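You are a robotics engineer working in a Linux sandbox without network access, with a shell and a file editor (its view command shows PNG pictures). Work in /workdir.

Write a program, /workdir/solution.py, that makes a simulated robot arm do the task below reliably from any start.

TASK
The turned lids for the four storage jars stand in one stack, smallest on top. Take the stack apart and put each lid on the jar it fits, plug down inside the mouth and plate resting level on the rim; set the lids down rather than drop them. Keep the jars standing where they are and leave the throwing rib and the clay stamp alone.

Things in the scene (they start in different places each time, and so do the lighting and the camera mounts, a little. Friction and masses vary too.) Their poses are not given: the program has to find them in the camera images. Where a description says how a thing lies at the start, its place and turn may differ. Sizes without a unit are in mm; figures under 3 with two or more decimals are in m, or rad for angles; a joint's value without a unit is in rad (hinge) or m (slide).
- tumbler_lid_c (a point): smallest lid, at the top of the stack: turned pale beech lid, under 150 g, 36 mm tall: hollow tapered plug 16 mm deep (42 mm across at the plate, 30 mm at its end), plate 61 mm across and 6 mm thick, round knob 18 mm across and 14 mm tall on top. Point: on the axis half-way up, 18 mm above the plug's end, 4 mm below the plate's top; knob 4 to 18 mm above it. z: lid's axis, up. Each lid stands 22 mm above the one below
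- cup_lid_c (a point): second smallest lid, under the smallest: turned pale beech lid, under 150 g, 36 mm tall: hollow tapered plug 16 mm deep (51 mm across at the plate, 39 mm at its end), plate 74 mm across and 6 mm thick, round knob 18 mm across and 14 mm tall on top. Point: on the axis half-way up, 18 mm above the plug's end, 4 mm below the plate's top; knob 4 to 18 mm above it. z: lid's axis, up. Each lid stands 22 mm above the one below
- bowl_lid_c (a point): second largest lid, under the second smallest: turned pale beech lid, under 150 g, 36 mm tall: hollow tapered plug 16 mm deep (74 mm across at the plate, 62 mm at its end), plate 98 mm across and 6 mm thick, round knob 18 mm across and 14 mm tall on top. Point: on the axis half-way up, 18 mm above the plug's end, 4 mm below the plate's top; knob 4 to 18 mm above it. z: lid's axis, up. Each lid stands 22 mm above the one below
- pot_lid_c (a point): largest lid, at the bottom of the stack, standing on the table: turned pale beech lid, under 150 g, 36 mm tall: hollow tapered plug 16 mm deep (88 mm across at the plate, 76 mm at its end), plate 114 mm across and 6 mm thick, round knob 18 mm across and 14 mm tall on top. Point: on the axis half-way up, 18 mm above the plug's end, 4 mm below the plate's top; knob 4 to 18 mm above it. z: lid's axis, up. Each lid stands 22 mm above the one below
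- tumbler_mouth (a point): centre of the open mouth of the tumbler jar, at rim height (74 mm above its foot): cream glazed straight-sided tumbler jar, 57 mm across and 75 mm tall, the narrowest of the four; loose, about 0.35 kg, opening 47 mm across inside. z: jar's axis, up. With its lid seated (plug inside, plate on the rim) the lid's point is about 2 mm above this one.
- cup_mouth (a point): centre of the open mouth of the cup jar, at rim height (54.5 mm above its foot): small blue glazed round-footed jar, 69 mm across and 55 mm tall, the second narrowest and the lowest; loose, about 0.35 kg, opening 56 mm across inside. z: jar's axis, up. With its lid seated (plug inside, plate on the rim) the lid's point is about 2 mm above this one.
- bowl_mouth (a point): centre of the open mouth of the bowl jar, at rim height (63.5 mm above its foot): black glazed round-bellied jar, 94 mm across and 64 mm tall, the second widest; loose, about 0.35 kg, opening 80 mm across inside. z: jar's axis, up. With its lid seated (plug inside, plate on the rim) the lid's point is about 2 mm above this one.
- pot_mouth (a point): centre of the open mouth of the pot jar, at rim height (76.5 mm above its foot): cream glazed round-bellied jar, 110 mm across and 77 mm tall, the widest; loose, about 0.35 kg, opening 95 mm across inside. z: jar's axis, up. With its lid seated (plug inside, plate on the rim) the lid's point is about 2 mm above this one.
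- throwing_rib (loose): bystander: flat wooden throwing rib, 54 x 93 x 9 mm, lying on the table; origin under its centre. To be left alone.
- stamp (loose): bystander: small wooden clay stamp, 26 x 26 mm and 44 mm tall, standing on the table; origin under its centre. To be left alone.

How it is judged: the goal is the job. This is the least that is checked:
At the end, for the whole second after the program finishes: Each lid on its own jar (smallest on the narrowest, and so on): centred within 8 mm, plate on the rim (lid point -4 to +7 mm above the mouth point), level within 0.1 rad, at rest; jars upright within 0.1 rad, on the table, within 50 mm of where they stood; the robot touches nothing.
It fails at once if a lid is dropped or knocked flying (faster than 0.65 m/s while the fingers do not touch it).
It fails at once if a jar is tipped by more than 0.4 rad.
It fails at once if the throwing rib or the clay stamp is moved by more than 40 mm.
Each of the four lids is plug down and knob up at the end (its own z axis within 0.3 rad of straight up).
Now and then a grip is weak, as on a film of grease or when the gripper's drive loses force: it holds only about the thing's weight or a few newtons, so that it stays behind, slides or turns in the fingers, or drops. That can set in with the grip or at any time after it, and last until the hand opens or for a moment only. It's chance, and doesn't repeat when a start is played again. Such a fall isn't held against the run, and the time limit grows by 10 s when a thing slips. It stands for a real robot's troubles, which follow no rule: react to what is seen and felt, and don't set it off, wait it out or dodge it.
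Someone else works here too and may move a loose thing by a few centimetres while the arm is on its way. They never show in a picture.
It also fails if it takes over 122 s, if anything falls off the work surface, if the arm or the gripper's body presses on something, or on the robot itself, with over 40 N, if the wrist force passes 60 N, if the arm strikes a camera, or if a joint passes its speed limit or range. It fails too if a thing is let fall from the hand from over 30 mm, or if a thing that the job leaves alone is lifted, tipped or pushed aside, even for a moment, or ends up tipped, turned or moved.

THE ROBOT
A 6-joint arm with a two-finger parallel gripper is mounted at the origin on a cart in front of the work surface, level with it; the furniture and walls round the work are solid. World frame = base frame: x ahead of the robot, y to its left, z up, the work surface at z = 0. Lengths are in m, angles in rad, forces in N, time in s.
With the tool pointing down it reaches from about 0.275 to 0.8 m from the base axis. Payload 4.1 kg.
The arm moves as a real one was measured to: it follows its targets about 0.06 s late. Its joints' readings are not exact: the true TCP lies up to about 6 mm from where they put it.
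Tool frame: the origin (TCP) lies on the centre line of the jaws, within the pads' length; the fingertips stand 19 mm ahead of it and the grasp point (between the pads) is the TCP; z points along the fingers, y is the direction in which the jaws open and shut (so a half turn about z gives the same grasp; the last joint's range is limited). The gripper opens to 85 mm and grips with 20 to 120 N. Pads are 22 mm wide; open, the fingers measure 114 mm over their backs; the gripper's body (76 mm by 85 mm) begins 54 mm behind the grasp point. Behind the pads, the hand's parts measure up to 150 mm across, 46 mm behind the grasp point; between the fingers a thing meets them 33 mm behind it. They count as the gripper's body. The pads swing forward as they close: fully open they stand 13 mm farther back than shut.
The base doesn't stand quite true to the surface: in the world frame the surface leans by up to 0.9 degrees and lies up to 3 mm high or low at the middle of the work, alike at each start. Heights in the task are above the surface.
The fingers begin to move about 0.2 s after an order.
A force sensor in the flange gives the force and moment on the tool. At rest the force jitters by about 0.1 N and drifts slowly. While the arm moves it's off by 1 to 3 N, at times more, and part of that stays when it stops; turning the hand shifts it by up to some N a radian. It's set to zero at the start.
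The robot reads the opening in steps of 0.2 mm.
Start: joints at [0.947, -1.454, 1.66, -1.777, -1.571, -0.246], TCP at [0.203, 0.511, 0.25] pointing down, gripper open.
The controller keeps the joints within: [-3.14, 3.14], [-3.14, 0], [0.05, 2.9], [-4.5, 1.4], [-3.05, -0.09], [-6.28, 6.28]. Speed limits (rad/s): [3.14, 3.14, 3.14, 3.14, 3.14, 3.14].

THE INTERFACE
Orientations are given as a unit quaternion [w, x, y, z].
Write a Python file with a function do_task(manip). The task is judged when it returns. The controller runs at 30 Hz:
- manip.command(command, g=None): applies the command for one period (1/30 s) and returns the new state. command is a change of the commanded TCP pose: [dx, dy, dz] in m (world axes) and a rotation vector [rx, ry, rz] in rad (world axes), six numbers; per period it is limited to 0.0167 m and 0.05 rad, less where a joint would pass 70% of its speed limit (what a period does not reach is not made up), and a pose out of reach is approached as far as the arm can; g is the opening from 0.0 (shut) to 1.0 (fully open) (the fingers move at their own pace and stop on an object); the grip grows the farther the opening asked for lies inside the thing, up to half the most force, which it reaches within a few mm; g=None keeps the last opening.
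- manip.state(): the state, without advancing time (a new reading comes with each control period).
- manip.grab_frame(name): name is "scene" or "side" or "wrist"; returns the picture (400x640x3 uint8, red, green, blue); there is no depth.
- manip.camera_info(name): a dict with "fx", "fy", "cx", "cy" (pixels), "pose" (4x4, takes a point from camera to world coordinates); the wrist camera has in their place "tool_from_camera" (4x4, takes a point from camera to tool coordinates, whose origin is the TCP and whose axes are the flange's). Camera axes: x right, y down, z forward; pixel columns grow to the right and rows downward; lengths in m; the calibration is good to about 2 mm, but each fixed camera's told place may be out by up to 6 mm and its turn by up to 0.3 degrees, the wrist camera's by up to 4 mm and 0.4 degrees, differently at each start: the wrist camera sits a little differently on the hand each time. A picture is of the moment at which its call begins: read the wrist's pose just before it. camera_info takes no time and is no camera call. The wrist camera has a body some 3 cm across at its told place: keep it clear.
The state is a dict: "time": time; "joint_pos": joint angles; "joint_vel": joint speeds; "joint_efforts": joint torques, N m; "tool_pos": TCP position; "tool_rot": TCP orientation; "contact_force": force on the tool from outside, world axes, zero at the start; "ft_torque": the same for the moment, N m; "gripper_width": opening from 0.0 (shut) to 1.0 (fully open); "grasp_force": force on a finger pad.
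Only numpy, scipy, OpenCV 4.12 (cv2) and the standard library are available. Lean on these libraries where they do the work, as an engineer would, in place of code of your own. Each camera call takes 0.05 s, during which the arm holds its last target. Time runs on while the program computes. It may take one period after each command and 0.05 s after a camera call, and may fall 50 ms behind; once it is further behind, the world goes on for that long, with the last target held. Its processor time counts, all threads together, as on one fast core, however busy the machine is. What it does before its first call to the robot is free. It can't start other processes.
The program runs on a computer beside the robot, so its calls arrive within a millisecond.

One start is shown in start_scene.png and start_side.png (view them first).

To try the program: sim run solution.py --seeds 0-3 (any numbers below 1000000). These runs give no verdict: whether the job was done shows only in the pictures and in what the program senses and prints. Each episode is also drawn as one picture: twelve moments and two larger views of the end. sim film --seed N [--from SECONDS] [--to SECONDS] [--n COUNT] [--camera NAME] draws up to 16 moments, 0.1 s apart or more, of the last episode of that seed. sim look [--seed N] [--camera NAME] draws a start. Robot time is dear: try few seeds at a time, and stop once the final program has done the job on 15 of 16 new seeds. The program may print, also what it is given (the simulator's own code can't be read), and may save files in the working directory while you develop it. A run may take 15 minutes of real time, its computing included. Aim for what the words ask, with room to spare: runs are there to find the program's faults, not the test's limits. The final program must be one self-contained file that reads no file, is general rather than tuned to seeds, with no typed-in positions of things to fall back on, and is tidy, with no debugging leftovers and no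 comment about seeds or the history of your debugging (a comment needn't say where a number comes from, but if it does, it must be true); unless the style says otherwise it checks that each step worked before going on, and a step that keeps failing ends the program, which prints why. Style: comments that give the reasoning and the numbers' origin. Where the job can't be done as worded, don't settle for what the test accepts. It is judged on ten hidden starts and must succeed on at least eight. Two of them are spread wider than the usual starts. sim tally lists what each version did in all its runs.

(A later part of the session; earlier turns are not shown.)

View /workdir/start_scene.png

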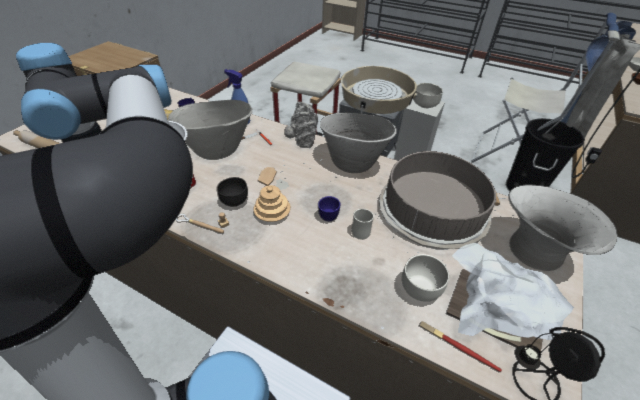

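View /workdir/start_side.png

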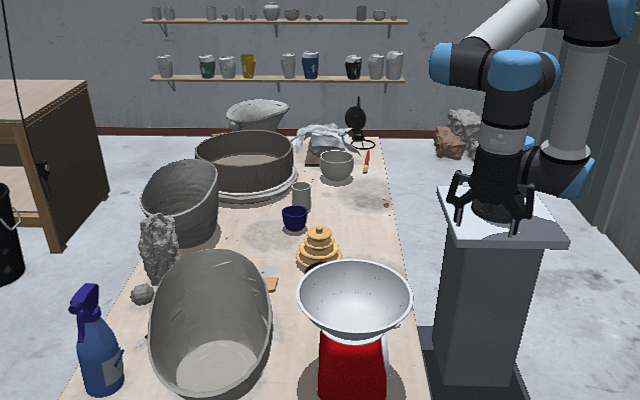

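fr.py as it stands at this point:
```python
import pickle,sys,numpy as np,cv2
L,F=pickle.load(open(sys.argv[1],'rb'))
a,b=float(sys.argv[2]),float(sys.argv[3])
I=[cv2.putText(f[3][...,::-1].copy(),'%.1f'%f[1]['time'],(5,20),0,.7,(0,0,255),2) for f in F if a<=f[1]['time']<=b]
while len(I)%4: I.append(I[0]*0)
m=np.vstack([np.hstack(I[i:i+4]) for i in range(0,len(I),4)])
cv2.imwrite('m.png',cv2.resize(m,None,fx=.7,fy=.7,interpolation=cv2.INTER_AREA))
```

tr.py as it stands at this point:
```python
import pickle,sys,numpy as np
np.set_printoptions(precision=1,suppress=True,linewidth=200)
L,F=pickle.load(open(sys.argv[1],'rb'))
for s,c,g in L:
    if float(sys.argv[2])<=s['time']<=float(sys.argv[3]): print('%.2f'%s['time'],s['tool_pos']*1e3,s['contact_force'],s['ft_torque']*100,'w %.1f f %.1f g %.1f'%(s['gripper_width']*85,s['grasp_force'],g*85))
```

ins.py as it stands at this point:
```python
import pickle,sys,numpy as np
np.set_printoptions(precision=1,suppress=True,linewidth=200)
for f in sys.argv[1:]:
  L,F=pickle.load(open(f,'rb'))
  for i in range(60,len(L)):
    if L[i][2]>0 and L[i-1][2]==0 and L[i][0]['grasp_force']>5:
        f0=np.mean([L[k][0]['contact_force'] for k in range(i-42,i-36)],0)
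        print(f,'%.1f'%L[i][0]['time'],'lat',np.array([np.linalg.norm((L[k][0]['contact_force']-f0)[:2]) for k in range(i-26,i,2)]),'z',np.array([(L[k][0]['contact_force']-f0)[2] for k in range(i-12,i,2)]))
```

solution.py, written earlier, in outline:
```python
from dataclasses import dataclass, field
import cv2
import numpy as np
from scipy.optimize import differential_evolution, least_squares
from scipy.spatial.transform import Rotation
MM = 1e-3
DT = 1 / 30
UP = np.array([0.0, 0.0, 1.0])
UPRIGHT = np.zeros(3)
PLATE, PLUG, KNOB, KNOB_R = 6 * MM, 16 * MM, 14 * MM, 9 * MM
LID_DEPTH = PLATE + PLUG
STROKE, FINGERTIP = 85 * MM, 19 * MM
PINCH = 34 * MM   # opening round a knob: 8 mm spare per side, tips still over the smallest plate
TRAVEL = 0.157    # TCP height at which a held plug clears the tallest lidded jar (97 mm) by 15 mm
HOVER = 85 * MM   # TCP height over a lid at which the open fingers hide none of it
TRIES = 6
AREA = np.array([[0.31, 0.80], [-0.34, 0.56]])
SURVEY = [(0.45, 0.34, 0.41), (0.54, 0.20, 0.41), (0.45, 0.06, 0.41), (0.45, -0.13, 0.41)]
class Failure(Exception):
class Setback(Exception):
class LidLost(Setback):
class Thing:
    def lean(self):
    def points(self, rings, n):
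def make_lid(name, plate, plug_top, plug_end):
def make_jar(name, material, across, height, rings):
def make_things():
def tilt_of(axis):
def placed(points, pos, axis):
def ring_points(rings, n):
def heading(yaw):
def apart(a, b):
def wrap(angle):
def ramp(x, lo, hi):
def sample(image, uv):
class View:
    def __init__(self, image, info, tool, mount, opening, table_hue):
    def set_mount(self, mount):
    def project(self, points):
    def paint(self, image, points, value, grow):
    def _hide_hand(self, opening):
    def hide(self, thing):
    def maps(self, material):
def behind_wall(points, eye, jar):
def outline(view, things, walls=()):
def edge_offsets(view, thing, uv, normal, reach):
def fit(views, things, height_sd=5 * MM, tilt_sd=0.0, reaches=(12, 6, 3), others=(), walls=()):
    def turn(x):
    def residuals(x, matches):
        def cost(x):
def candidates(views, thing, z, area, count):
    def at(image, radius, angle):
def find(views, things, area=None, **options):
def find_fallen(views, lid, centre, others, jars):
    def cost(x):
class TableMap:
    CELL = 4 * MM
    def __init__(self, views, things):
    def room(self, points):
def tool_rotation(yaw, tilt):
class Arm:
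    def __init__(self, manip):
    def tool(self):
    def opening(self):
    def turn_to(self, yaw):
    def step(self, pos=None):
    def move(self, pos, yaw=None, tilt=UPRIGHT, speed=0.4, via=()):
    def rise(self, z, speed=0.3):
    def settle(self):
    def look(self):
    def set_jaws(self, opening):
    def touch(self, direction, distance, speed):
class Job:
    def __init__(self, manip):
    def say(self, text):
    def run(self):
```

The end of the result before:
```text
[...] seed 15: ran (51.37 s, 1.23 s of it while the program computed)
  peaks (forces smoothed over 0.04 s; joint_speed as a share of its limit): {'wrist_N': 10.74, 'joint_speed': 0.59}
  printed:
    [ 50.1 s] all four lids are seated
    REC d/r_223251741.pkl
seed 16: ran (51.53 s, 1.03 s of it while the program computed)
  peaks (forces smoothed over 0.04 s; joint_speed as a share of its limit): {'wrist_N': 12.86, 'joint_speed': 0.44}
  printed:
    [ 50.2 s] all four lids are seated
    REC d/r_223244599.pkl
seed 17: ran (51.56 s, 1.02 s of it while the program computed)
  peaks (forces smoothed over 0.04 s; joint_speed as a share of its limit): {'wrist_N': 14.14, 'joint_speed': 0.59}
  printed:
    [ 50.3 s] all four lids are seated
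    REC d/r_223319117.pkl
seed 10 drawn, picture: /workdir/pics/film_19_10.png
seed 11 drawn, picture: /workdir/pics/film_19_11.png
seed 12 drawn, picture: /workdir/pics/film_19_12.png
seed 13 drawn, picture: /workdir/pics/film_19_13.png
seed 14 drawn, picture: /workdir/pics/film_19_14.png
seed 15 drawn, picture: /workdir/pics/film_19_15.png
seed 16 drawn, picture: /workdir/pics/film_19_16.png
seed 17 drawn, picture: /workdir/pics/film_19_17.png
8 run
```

```bash
cd /workdir; sed -n '/^seed 11: /,/^seed 12/p' o1.txt; grep -E "DBG (jar|seat )" o1.txt; python3 fr.py d/r_223222796.pkl 21 66; python3 tr.py d/r_223222796.pkl 60.0 61.5
```

View /workdir/m.png

```text
seed 11: ran (76.08 s, 1.64 s of it while the program computed)
  peaks (forces smoothed over 0.04 s; joint_speed as a share of its limit): {'wrist_N': 13.41, 'joint_speed': 0.7}
  printed:
    DBG roll -0.011867749586344532
    DBG offset [ 0.0044 -0.0027] [[-0.0098 -0.9529 -0.3031  0.081 ]
     [ 0.9999 -0.0107  0.0016 -0.0004]
     [-0.0047 -0.3031  0.953  -0.1215]
     [ 0.      0.      0.      1.    ]] [-0.0021 -0.0021 -0.0031]
    DBG seated? tumbler lid [ 0.0419 -0.265   0.0056] 0.0
    DBG look2 [-0.0003 -0.0001 -0.0005]
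    DBG touch [ 0.0001 -0.      0.0223]
    DBG held (1.0, 35) [-0.0004 -0.0014  0.0249] [-0.0388 -0.0033 -0.9992]
    DBG held [-0.0005 -0.0014  0.0247]
    DBG jar [ 0.0034  0.0056 -0.0002] (0.9180327868852459, 56)
    DBG seat [ 0.     -0.     -0.0027]
    DBG seated? tumbler lid [ 0.0005 -0.      0.0005] 0.03364152103080827
    [ 16.6 s] tumbler lid is seated
    DBG seated? cup lid [-0.1071 -0.2264  0.003 ] 0.0
    DBG look2 [-0.0001  0.0002 -0.0001]
    DBG touch [ 0.0001 -0.0001  0.0226]
    [ 21.4 s] cup lid: it slipped from the fingers
    [ 28.9 s] cup lid found, leaning 0.04 rad
    DBG found [ 0.4924 -0.1671  0.064 ] [ 0.0305 -0.0224  0.9993] [ 0.4918 -0.1685  0.0426]
    DBG seated? cup lid [-0.1058 -0.2254  0.0055] 0.03787584898623952
    DBG look2 [-0.0001  0.0001  0.0011]
    DBG touch [ 0.0002 -0.0002  0.022 ]
    DBG held (0.9166666666666666, 33) [-0.0004 -0.0014  0.0246] [-0.0472 -0.0288 -0.9985]
    DBG held [-0.0003 -0.0014  0.0234]
    DBG jar [ 0.0048  0.0068 -0.0001] (0.7, 35)
    DBG seat [ 0.     -0.      0.0002]
    DBG seated? cup lid [ 0.0028 -0.0024 -0.0002] 0.013302200466150459
    [ 38.9 s] cup lid is seated
    DBG seated? bowl lid [-0.0144 -0.3623 -0.0267] 0.0
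    DBG look2 [ 0.0003  0.0004 -0.    ]
    DBG touch [-0.     -0.      0.0223]
    DBG held (0.918918918918919, 34) [ 0.     -0.0018  0.0245] [-0.0271 -0.0154 -0.9995]
    DBG held [ 0.0001 -0.0017  0.024 ]
    DBG jar [0.0051 0.0073 0.0005] (0.7083333333333334, 34)
    DBG seat [-0.      0.     -0.0005]
    DBG seated? bowl lid [-0.0004 -0.0007 -0.0003] 0.022490946997975495
    [ 50.7 s] bowl lid is seated
    DBG seated? pot lid [-0.0625 -0.4881 -0.0621] 0.0
    DBG look2 [-0.0004 -0.0001 -0.    ]
    DBG touch [-0.0002 -0.0002  0.0222]
    DBG held (0.7941176470588235, 27) [ 0.0018 -0.0006  0.0129] [ 0.1357  0.158  -0.9781]
    DBG jar [0.0041 0.0048 0.0001] (1.0, 29)
    DBG seat [-0.0002  0.      0.0219]
    [ 61.4 s] pot lid: it did not go in
    DBG held (0.8235294117647058, 28) [ 0.0022 -0.001   0.0097] [ 0.0772  0.1981 -0.9771]
    DBG jar [ 0.  0. -0.] (0.9666666666666667, 29)
    DBG seat [-0.0001  0.0001  0.0242]
    [ 63.9 s] pot lid: it did not go in
    DBG held (0.8235294117647058, 28) [ 0.0022 -0.001   0.0095] [ 0.0683  0.2041 -0.9766]
    DBG jar [ 0. -0.  0.] (0.9666666666666667, 29)
    DBG seat [0.     0.0001 0.0243]
    [ 66.5 s] pot lid: it did not go in
    DBG held (0.8529411764705882, 29) [ 0.0022 -0.001   0.0098] [ 0.065   0.2013 -0.9774]
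    DBG jar [-0.0001 -0.      0.    ] (0.9666666666666667, 29)
    DBG seat [-0.0001  0.0001  0.0241]
    [ 69.0 s] pot lid: it did not go in
    DBG held (0.8235294117647058, 28) [ 0.0023 -0.001   0.009 ] [ 0.0677  0.2112 -0.9751]
    DBG jar [0.0001 0.     0.    ] (1.0, 30)
    DBG seat [0.     0.0001 0.0244]
    [ 71.6 s] pot lid: it did not go in
    DBG held (0.8529411764705882, 29) [ 0.0022 -0.001   0.0093] [ 0.0682  0.2077 -0.9758]
    DBG jar [-0. -0. -0.] (1.0, 30)
    DBG seat [0.     0.0001 0.0244]
    [ 74.2 s] pot lid: it did not go in
    [ 74.8 s] stopping: cannot get the pot lid into its jar
    REC d/r_223222796.pkl
seed 12: ran (54.93 s, 1.17 s of it while the program computed)
    DBG jar [ 0.0042 -0.0011 -0.0001] (0.8125, 52)
    DBG seat [ 0.0001 -0.     -0.0013]
    DBG jar [ 0.0032 -0.0017 -0.0002] (0.6875, 44)
    DBG seat [0.0001 0.0001 0.0021]
    DBG jar [ 0.0041 -0.0028 -0.0003] (0.9047619047619048, 38)
    DBG seat [-0.      0.     -0.0014]
    DBG jar [ 0.004  -0.0018 -0.0001] (0.7333333333333333, 22)
    DBG seat [0.     0.     0.0006]
    DBG jar [ 0.0034  0.0056 -0.0002] (0.9180327868852459, 56)
    DBG seat [ 0.     -0.     -0.0027]
    DBG jar [ 0.0048  0.0068 -0.0001] (0.7, 35)
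    DBG seat [ 0.     -0.      0.0002]
    DBG jar [0.0051 0.0073 0.0005] (0.7083333333333334, 34)
    DBG seat [-0.      0.     -0.0005]
    DBG jar [0.0041 0.0048 0.0001] (1.0, 29)
    DBG seat [-0.0002  0.      0.0219]
    DBG jar [ 0.  0. -0.] (0.9666666666666667, 29)
    DBG seat [-0.0001  0.0001  0.0242]
    DBG jar [ 0. -0.  0.] (0.9666666666666667, 29)
    DBG seat [0.     0.0001 0.0243]
    DBG jar [-0.0001 -0.      0.    ] (0.9666666666666667, 29)
    DBG seat [-0.0001  0.0001  0.0241]
    DBG jar [0.0001 0.     0.    ] (1.0, 30)
    DBG seat [0.     0.0001 0.0244]
    DBG jar [-0. -0. -0.] (1.0, 30)
    DBG seat [0.     0.0001 0.0244]
    DBG jar [ 0.0011 -0.0005 -0.0001] (0.90625, 58)
    DBG seat [ 0.     -0.     -0.0027]
    DBG jar [ 0.0013  0.0005 -0.0003] (0.734375, 47)
    DBG seat [ 0.0001  0.     -0.0013]
    DBG jar [ 0.0006 -0.0006  0.0008] (0.8780487804878049, 36)
    DBG seat [-0.      0.     -0.0021]
    DBG jar [0.0003 0.0003 0.0007] (0.7931034482758621, 23)
    DBG seat [-0.     -0.     -0.0034]
    DBG jar [ 0.     0.005 -0.   ] (0.875, 56)
    DBG seat [0.0001 0.     0.    ]
    DBG jar [ 0.      0.0057 -0.0004] (0.7017543859649122, 40)
    DBG seat [ 0.     -0.     -0.0027]
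    DBG jar [0.0004 0.0039 0.0011] (0.5714285714285714, 24)
    DBG seat [-0.      0.     -0.0034]
    DBG jar [-0.0006  0.0038  0.0003] (0.7857142857142857, 22)
    DBG seat [-0.     -0.     -0.0021]
    DBG jar [ 0.0039  0.0027 -0.0001] (0.859375, 55)
    DBG seat [ 0.     -0.      0.0013]
    DBG jar [0.0027 0.0029 0.    ] (0.7818181818181819, 43)
    DBG seat [-0.     -0.      0.0012]
    DBG jar [0.0032 0.0001 0.    ] (0.6590909090909091, 29)
    DBG seat [-0.      0.     -0.0035]
    DBG jar [ 0.0022  0.0022 -0.0003] (0.7333333333333333, 22)
    DBG seat [-0.0001 -0.     -0.0008]
    DBG jar [ 0.0034 -0.0056 -0.0004] (0.875, 56)
    DBG seat [ 0.     -0.0001 -0.004 ]
    DBG jar [ 0.004  -0.002  -0.0003] (0.703125, 45)
    DBG seat [-0.     -0.      0.0039]
    DBG jar [ 0.004  -0.0024  0.001 ] (0.8666666666666667, 39)
    DBG seat [-0.      0.     -0.0027]
    DBG jar [ 0.0037 -0.0012  0.0002] (0.7666666666666667, 23)
    DBG seat [ 0.0001  0.0001 -0.0018]
    DBG jar [ 0.0049  0.0003 -0.0003] (0.90625, 58)
    DBG seat [ 0.     0.    -0.002]
    DBG jar [ 0.0046  0.0024 -0.0003] (0.7758620689655172, 45)
    DBG seat [0.    0.    0.004]
    DBG jar [0.0044 0.0016 0.0007] (0.7111111111111111, 32)
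    DBG seat [ 0.0001  0.     -0.002 ]
    DBG jar [ 0.0046  0.0029 -0.0001] (0.9, 27)
    DBG seat [-0.     -0.      0.0012]
    DBG jar [ 0.0007  0.001  -0.001 ] (0.765625, 49)
    DBG seat [ 0.0001 -0.     -0.0059]
    DBG jar [ 0.0003  0.0017 -0.0001] (0.71875, 46)
    DBG seat [ 0.0001 -0.     -0.0006]
    DBG jar [-0.0001  0.0021  0.0008] (0.6842105263157895, 26)
    DBG seat [ 0.     -0.     -0.0027]
    DBG jar [0.0002 0.0014 0.0007] (0.9285714285714286, 26)
    DBG seat [ 0.0001 -0.     -0.0046]
60.02 [555.4 259.2 150.6] [ 0.4 -2.5 -0.9] [-18.8   7.1  -1.7] w 14.9 f 58.5 g 0.0
60.06 [555.6 266.3 149.3] [ 0.4 -0.4 -0.9] [-13.6   8.9  -0.2] w 14.9 f 58.6 g 0.0
60.09 [555.7 273.6 147.9] [ 0.3 -1.3 -0.1] [-11.7  15.8  -2.3] w 14.9 f 58.6 g 0.0
60.12 [555.9 281.1 146.6] [ 0.8 -0.7 -1.6] [-12.9  16.5  -1.1] w 14.9 f 58.6 g 0.0
60.16 [556.1 288.6 145.2] [ 0.2 -0.8 -1.5] [-13.2  20.1   1.3] w 14.9 f 58.6 g 0.0
60.19 [556.3 296.  143.8] [-1.2  0.3 -2.1] [-11.6  24.7   1.9] w 14.9 f 58.6 g 0.0
60.23 [556.4 303.  142.5] [-0.3  0.4 -1.5] [-6.4 27.   2.8] w 14.9 f 58.6 g 0.0
60.26 [556.5 309.2 141.3] [-0.2  1.  -2.3] [-2.9 32.2  4.3] w 14.9 f 58.6 g 0.0
60.29 [556.6 314.3 140.3] [-0.1  2.1 -2.4] [-1.7 34.   4.4] w 14.9 f 58.6 g 0.0
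60.33 [556.6 317.9 139.6] [-0.1  1.8 -2.7] [-3.3 36.4  4.1] w 14.9 f 58.6 g 0.0
60.36 [556.6 320.3 139.1] [-0.1  0.2 -2.1] [-6.6 34.4  4.2] w 14.9 f 58.6 g 0.0
60.39 [556.7 321.5 138.9] [ 0.   0.1 -1.7] [-15.5  36.2   2. ] w 14.9 f 58.6 g 0.0
60.42 [556.7 321.9 138.9] [ 0.3 -0.4 -1.3] [-22.5  33.    1.6] w 14.9 f 58.6 g 0.0
60.46 [556.8 322.  138.8] [-0.1 -0.8 -1.2] [-24.1  32.6   2.2] w 14.9 f 58.6 g 0.0
60.49 [556.9 322.  138.7] [-0.2 -0.7 -0.6] [-25.1  29.7  -1.1] w 14.9 f 58.6 g 0.0
60.52 [557.  321.9 138.2] [ 0.1 -0.6 -0.3] [-25.4  30.2   1.4] w 14.9 f 58.6 g 0.0
60.56 [557.1 321.9 137.1] [ 0.4 -0.5 -0.7] [-26.1  28.7  -0.3] w 14.9 f 58.6 g 0.0
60.59 [557.1 321.9 135.2] [ 0.5  0.  -0.7] [-26.1  32.    0.4] w 14.9 f 58.6 g 0.0
60.62 [557.1 321.9 132.8] [ 0.1 -0.2 -0.3] [-24.5  30.8   0.4] w 14.9 f 58.6 g 0.0
60.66 [557.2 321.9 129.7] [ 0.2  0.1 -0.7] [-26.3  31.7   0.2] w 14.9 f 58.6 g 0.0
60.69 [557.1 321.8 126.5] [ 0.7 -0.2 -1.9] [-28.1  32.9   0.7] w 14.9 f 58.6 g 0.0
60.73 [557.  321.8 123.4] [ 0.4 -0.1 -2.3] [-28.8  34.5   0.3] w 14.9 f 58.6 g 0.0
60.76 [556.9 321.8 120.9] [ 0.3 -0.2 -2.6] [-26.6  35.5  -1.1] w 14.9 f 58.6 g 0.0
60.79 [556.9 321.8 118.9] [ 0.4 -0.7 -2.3] [-26.9  34.7  -0.6] w 14.9 f 58.6 g 0.0
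60.83 [556.9 321.8 117.8] [ 0.5 -0.9 -1.5] [-27.3  35.4  -1.2] w 14.9 f 58.6 g 0.0
60.86 [556.9 321.7 117.2] [ 0.4 -0.6 -1.7] [-28.1  34.1  -0.4] w 14.9 f 58.6 g 0.0
60.89 [556.9 321.8 116.9] [ 0.  -0.7 -1.5] [-27.8  34.   -1.1] w 14.9 f 58.6 g 0.0
60.92 [556.9 321.8 117. ] [-0.2 -0.6 -1.1] [-26.1  31.9   1.3] w 14.9 f 58.6 g 0.0
60.96 [557.  321.8 117. ] [ 0.2 -0.4 -1.1] [-27.1  33.1  -0.7] w 14.9 f 58.6 g 0.0
60.99 [557.  321.8 117.1] [ 0.2 -0.6 -1.2] [-25.7  31.8   0.3] w 14.9 f 58.6 g 0.0
61.02 [557.  321.8 117.1] [ 0.3 -0.7 -1.2] [-28.9  31.9  -1.9] w 14.9 f 58.6 g 0.0
61.06 [557.  321.8 117.2] [ 0.3 -0.8 -1.2] [-27.1  31.2  -1. ] w 14.9 f 58.6 g 0.0
61.09 [557.  321.8 117.1] [ 0.3 -0.4 -1.2] [-27.3  33.3   1.5] w 14.9 f 58.6 g 0.0
61.12 [557.  321.8 117.2] [ 0.1 -0.7 -1.1] [-27.3  31.6   0.6] w 14.9 f 58.6 g 0.0
61.16 [557.  321.9 117.1] [ 0.2 -0.6 -0.6] [-26.2  31.    0.2] w 14.9 f 58.6 g 0.0
61.19 [557.1 321.8 116.8] [ 0.3 -0.7 -0.7] [-26.   32.    0.5] w 14.9 f 58.6 g 0.0
61.23 [557.1 321.8 116.2] [ 0.4 -0.9 -0.6] [-26.3  29.4   0.1] w 14.9 f 58.6 g 0.0
61.26 [557.1 321.8 115.6] [-0.1 -0.7 -1.2] [-25.1  31.7  -1.1] w 14.9 f 58.6 g 0.0
61.29 [557.  321.8 114.9] [-0.1 -0.5  0.1] [-22.2  33.9   0.7] w 14.9 f 58.7 g 0.0
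61.33 [557.1 321.9 114.3] [-0.2 -0.5  1.4] [-18.6  34.1   1.5] w 14.9 f 58.8 g 0.0
61.36 [557.1 321.9 113.8] [ 0.2 -0.2  0.8] [-20.9  32.9  -0.1] w 14.9 f 58.8 g 0.0
61.39 [556.9 321.8 113.8] [ 0.  -0.5  0.6] [-26.6  30.5   0.4] w 14.9 f 58.8 g 0.0
61.42 [556.9 321.8 114.2] [-0.5 -0.8 -0.2] [-41.1  37.1   1.1] w 14.9 f 58.7 g 0.0
61.46 [556.9 321.8 114.6] [-0.4 -0.7 -1. ] [-34.3  38.4   1.9] w 14.9 f 58.6 g 0.0
61.49 [556.8 321.8 115.3] [-0.1 -0.2 -2.1] [-28.   34.6   0.2] w 14.9 f 58.6 g 0.0
```

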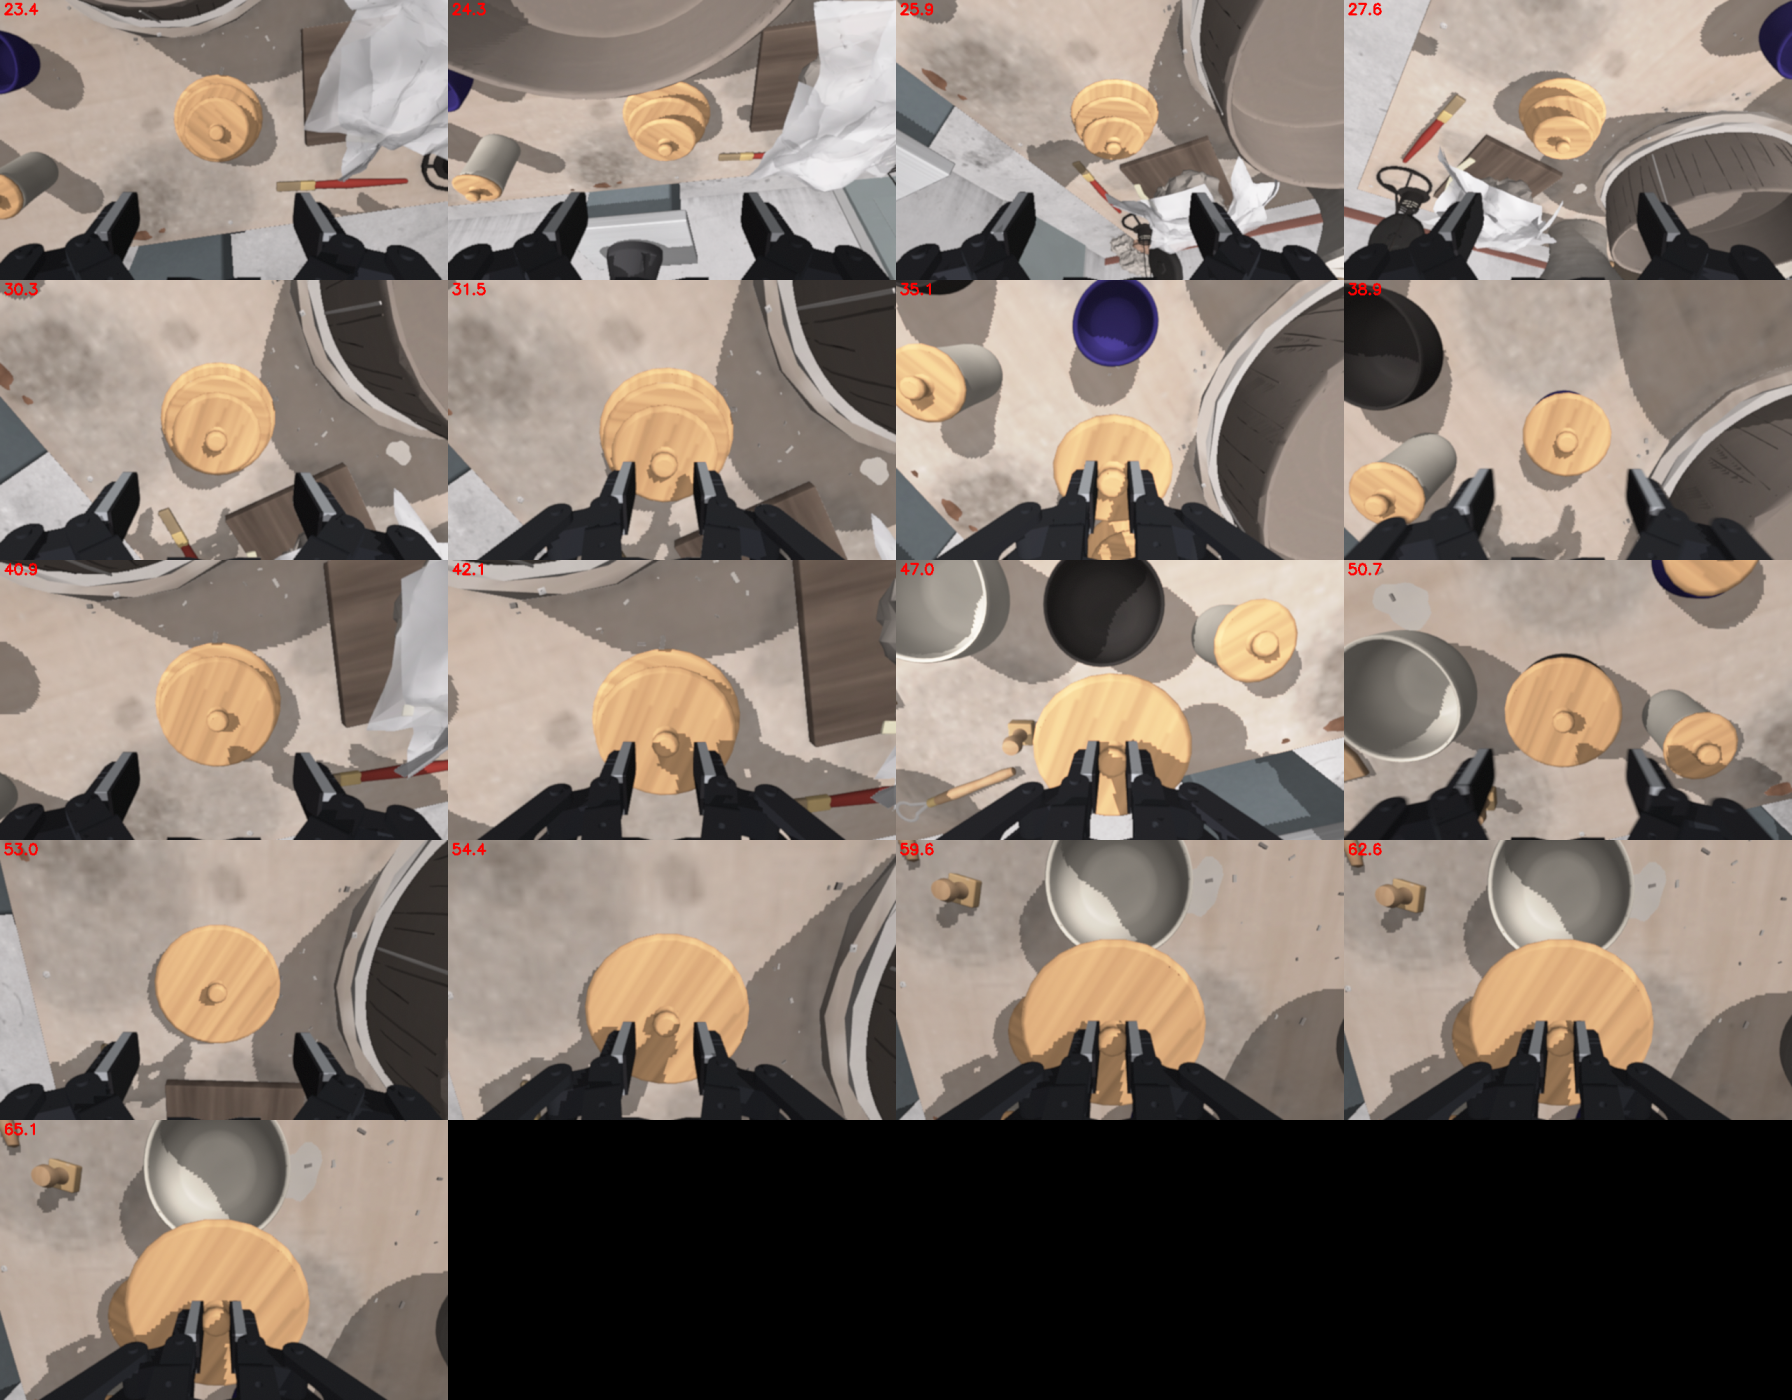

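```bash
cd /workdir; python3 ins.py $(grep -o 'd/r_.*pkl' o1.txt) | cut -c 5-; cat > t5.py <<'E'
from solution import *
import pickle,glob,re
np.set_printoptions(precision=3,suppress=True)
D=[]
for f in sorted(glob.glob('d/r_*'))[3:]:
    L,o=pickle.load(open(f,'rb'));h=None;k=0
    H=[]
    for n,(c,s,i,im) in enumerate(o):
        T=np.eye(4);T[:3,:3]=Rotation.from_quat(s['tool_rot'],scalar_first=True).as_matrix();T[:3,3]=s['tool_pos']
        if n==0 or (s['grasp_force']>20 and len(H)<4):
            v=View(im,i,T,i['tool_from_camera'],s['gripper_width']*STROKE,h);h=v.table_hue
            if n: H.append(v)
    if len(H)==4: D.append(H)
for prof in ([(1.5,0),(.4,-1.5),(.4,-4.5),(1.5,-6)],[(.3,0),(.3,-6)],[(2,0),(.3,-2),(.3,-4),(2,-6)],[(2.5,0),(.8,-1),(.2,-3),(.8,-5),(2.5,-6)],[(1.5,0),(.3,-1.5),(.3,-3),(2.5,-6)],[(1,0),(.2,-1),(.2,-2),(2.5,-6)]):
    R=[]
    for H in D:
        lids,_=make_things();r=[]
        for l,v in zip(lids,H):
            l.parts[0]=[(l.radius-a*MM,z*MM) for a,z in prof]
            l.pos=v.tool[:3,3]-.024*UP;fit([v],[l],reaches=(12,6,3));q=fit([v],[l],reaches=(4,3,3));p=(l.pos-v.tool[:3,3])@v.tool[:3,:3]*1e3
            fit([v],[l],tilt_sd=.1,reaches=(4,3,3));r.append([q[0],*p,(l.axis@v.tool[:3,:3])[0]])
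        r=np.array(r);r[:,1:4]-=np.median(r[:,1:4],0);R.append(r)
    print(prof);print(np.c_[np.median(R,0),np.std(R,0)])
E
python3 t5.py
```

```text
223136287.pkl 16.8 lat [0.5 0.5 0.1 0.4 0.4 0.3 0.2 0.2 0.4 0.4 0.1 0.1 2.6] z [ 0.   0.1 -0.2 -0.1  0.1  9.4]
223136287.pkl 26.1 lat [0.2 0.1 0.2 0.  0.2 0.3 0.2 0.5 0.7 0.2 0.1 0.3 1.6] z [ 0.2 -0.   0.2  0.3  0.2  8.4]
223136287.pkl 37.8 lat [0.2 0.4 0.3 0.4 0.3 0.4 0.4 0.4 0.3 0.1 0.1 0.1 0.9] z [-0.2  0.2  0.1  0.2 -0.3  2.9]
223136287.pkl 49.3 lat [0.4 0.3 0.4 0.6 0.7 0.4 0.3 0.3 0.3 0.7 0.6 0.2 2.2] z [-0.1 -0.1 -0.1  0.3 -0.2  9.6]
223222796.pkl 37.9 lat [0.1 0.3 0.1 0.2 0.3 0.3 0.7 0.1 0.3 0.5 0.3 0.3 3.2] z [-0.3  0.3  0.1 -0.7  1.2 12.1]
223222796.pkl 49.7 lat [0.4 0.2 0.2 0.1 0.5 0.5 0.  0.4 0.4 0.2 0.3 0.2 4.6] z [-0.1 -0.2 -0.4  0.2 -0.1 14.8]
223140973.pkl 18.4 lat [0.3 0.3 0.1 0.3 0.2 0.4 0.4 0.2 0.4 0.2 0.5 0.7 0.9] z [ 0.6  0.3 -0.   0.3  0.1  3.8]
223140973.pkl 29.0 lat [0.3 0.5 0.5 0.5 0.6 0.2 0.6 0.5 0.4 0.7 0.7 0.3 1. ] z [-0.4 -0.3  0.2 -0.1  0.2  6.4]
223140973.pkl 39.6 lat [0.2 0.5 0.8 0.4 0.7 0.3 0.  0.5 0.4 0.7 0.1 0.4 1. ] z [ 0.4  0.4  0.3 -0.2  0.4  4.6]
223140973.pkl 52.2 lat [0.4 0.3 0.1 0.2 0.3 0.2 0.2 0.3 0.5 0.2 0.1 0.4 4.1] z [-0.2 -0.3 -0.2 -0.4 -0.3 14.4]
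223135745.pkl 16.2 lat [0.1 0.3 0.1 0.6 0.1 0.3 0.5 0.7 0.3 0.3 0.3 0.2 1.3] z [-0.3 -0.1 -0.1 -0.4  0.1  7.3]
223135745.pkl 26.1 lat [0.2 0.3 0.3 0.1 0.5 0.3 0.4 0.4 0.4 0.5 0.2 0.6 0.4] z [0.4 0.2 0.6 0.3 0.2 3.7]
223135745.pkl 36.8 lat [0.1 0.3 0.3 0.5 0.7 0.2 0.4 0.4 0.3 0.4 0.1 0.1 0.8] z [-0.3 -0.2 -0.4 -0.2 -0.2  4.7]
223135745.pkl 47.8 lat [0.1 0.2 0.7 1.  0.7 0.3 0.2 0.2 0.2 0.3 0.3 0.7 2.5] z [-0.3 -0.1 -0.2 -0.3 -0.2  9.5]
223237570.pkl 15.1 lat [0.5 0.6 0.4 0.3 0.4 0.3 0.2 0.4 0.4 0.1 0.3 0.3 0.6] z [ 0.  -0.3  0.1  0.5  0.6  4.4]
223237570.pkl 25.0 lat [0.2 0.6 0.4 0.3 0.8 0.3 0.4 0.1 0.5 0.4 0.2 0.5 0.8] z [ 0.2  0.  -0.1 -0.3 -0.4  3. ]
223237570.pkl 35.9 lat [0.8 0.5 0.5 0.4 0.3 0.1 0.3 0.2 0.3 0.  0.5 0.3 1.4] z [ 0.1  0.2 -0.   0.6  0.4  4.2]
223237570.pkl 47.9 lat [0.3 0.  0.3 0.2 0.2 0.3 0.4 0.4 0.3 0.2 0.2 0.2 1.2] z [-0.2  0.1  0.1 -0.2  0.4  4.8]
223251741.pkl 16.1 lat [0.3 0.1 0.4 0.4 0.5 0.3 0.5 0.2 0.5 0.7 0.2 0.2 2.8] z [-0.2 -0.2  0.3 -0.   0.3  9.9]
223251741.pkl 27.2 lat [0.2 0.5 0.5 0.3 0.2 0.5 0.5 0.8 0.2 0.3 0.1 0.3 0.6] z [0.6 0.8 0.9 0.4 1.  3.9]
223251741.pkl 37.5 lat [0.4 0.3 0.4 0.2 0.2 0.3 0.2 0.4 0.4 0.5 0.  0.4 0.5] z [-0.1 -0.2 -0.7 -0.1 -0.3  5.7]
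223251741.pkl 48.6 lat [0.4 0.3 0.5 0.4 0.3 0.3 0.3 0.1 0.3 0.4 0.5 0.7 3.2] z [ 0.  -0.2 -0.6  0.2  2.1 12.8]
223244599.pkl 15.5 lat [0.4 0.2 0.  0.1 0.1 0.3 0.1 0.2 0.4 0.5 0.5 0.5 0.5] z [-0.1  0.3  0.  -0.3  0.1  3.2]
223244599.pkl 27.9 lat [0.2 0.2 0.6 0.4 0.4 0.5 0.5 0.3 0.2 0.2 0.2 0.6 0.9] z [0.8 1.  0.9 1.  0.9 7.3]
223244599.pkl 38.7 lat [0.2 0.2 0.3 0.2 0.3 0.5 0.6 0.6 0.8 0.6 0.6 0.1 3.4] z [-0.1  0.   0.2  0.5 -0.  12.5]
223244599.pkl 48.8 lat [0.3 0.4 0.4 0.4 0.6 0.6 0.5 0.1 0.2 0.  0.5 0.3 1.6] z [0.5 0.4 0.4 0.6 0.5 8.1]
223319117.pkl 17.3 lat [0.3 0.5 0.3 0.2 0.  0.3 0.2 0.4 0.5 0.2 0.5 0.2 3.1] z [-0.3  0.1 -0.  -0.1 -0.4 11.9]
223319117.pkl 27.3 lat [0.4 0.7 0.6 0.7 0.4 0.2 0.2 0.7 0.4 0.3 0.1 0.6 1.4] z [-0.3  0.1  0.  -0.2 -0.6  5.9]
223319117.pkl 38.6 lat [0.6 0.2 0.7 0.8 0.5 0.8 0.2 0.4 0.5 0.2 0.3 0.5 2.3] z [-0.1  0.4  0.  -0.5 -0.2  7.8]
223319117.pkl 48.8 lat [0.5 0.2 0.4 0.1 0.5 0.4 0.8 0.3 0.1 0.2 0.3 0.3 5.3] z [-0.1 -0.  -0.   0.2  0.1 16. ]
[(1.5, 0), (0.4, -1.5), (0.4, -4.5), (1.5, -6)]
[[ 1.    -0.778 -0.038 -0.076 -0.036  0.049  1.216  0.124  0.932  0.012]
 [ 0.925 -0.193 -0.035 -0.004 -0.026  0.287  0.843  0.556  0.651  0.012]
 [ 0.985  0.014  0.017 -0.108 -0.017  0.046  2.832  0.08   6.24   0.009]
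 [ 1.     0.223  0.045  0.108 -0.008  0.041  0.79   0.087  0.367  0.012]]
[(0.3, 0), (0.3, -6)]
[[ 0.909 -0.335 -0.032 -1.908 -0.026  0.024  1.364  0.107  1.965  0.029]
 [ 0.905 -0.023 -0.031 -1.078 -0.06   0.272  0.882  0.553  1.578  0.019]
 [ 0.944 -0.148  0.034  1.028 -0.032  0.057  2.812  0.082  5.964  0.027]
 [ 1.     0.132  0.03   1.541 -0.015  0.046  0.832  0.098  0.625  0.015]]
[(2, 0), (0.3, -2), (0.3, -4), (2, -6)]
[[ 1.    -0.76  -0.04  -0.04  -0.017  0.05   1.235  0.121  0.619  0.007]
 [ 0.94  -0.075 -0.047  0.039 -0.01   0.288  0.809  0.56   0.374  0.009]
 [ 1.     0.011  0.032 -0.074 -0.008  0.049  2.806  0.084  6.121  0.008]
 [ 1.     0.25   0.057  0.136 -0.002  0.041  0.782  0.08   0.352  0.011]]
[(2.5, 0), (0.8, -1), (0.2, -3), (0.8, -5), (2.5, -6)]
[[ 1.    -0.727 -0.04   0.358 -0.008  0.043  1.247  0.1    0.647  0.007]
 [ 0.956 -0.084 -0.032  0.364 -0.004  0.29   0.815  0.575  0.386  0.01 ]
 [ 1.     0.042  0.012 -0.225 -0.007  0.056  2.808  0.081  6.178  0.012]
 [ 1.     0.231  0.068 -0.219 -0.008  0.046  0.781  0.072  0.399  0.01 ]]
[(1.5, 0), (0.3, -1.5), (0.3, -3), (2.5, -6)]
[[ 1.    -0.712 -0.034 -0.03  -0.012  0.05   1.204  0.115  0.574  0.006]
 [ 0.956 -0.031 -0.03   0.019 -0.007  0.29   0.791  0.565  0.402  0.008]
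 [ 1.    -0.044  0.038 -0.052 -0.001  0.051  2.82   0.083  6.059  0.007]
 [ 1.     0.193  0.058  0.172 -0.     0.041  0.765  0.075  0.366  0.011]]
[(1, 0), (0.2, -1), (0.2, -2), (2.5, -6)]
[[ 1.    -0.728 -0.046  0.093 -0.004  0.05   1.203  0.113  0.645  0.006]
 [ 0.956 -0.03  -0.028  0.081 -0.     0.29   0.799  0.564  0.494  0.008]
 [ 1.    -0.037  0.04  -0.081  0.003  0.051  2.802  0.084  5.915  0.007]
 [ 1.     0.2    0.056  0.037  0.003  0.041  0.777  0.074  0.515  0.01 ]]
```

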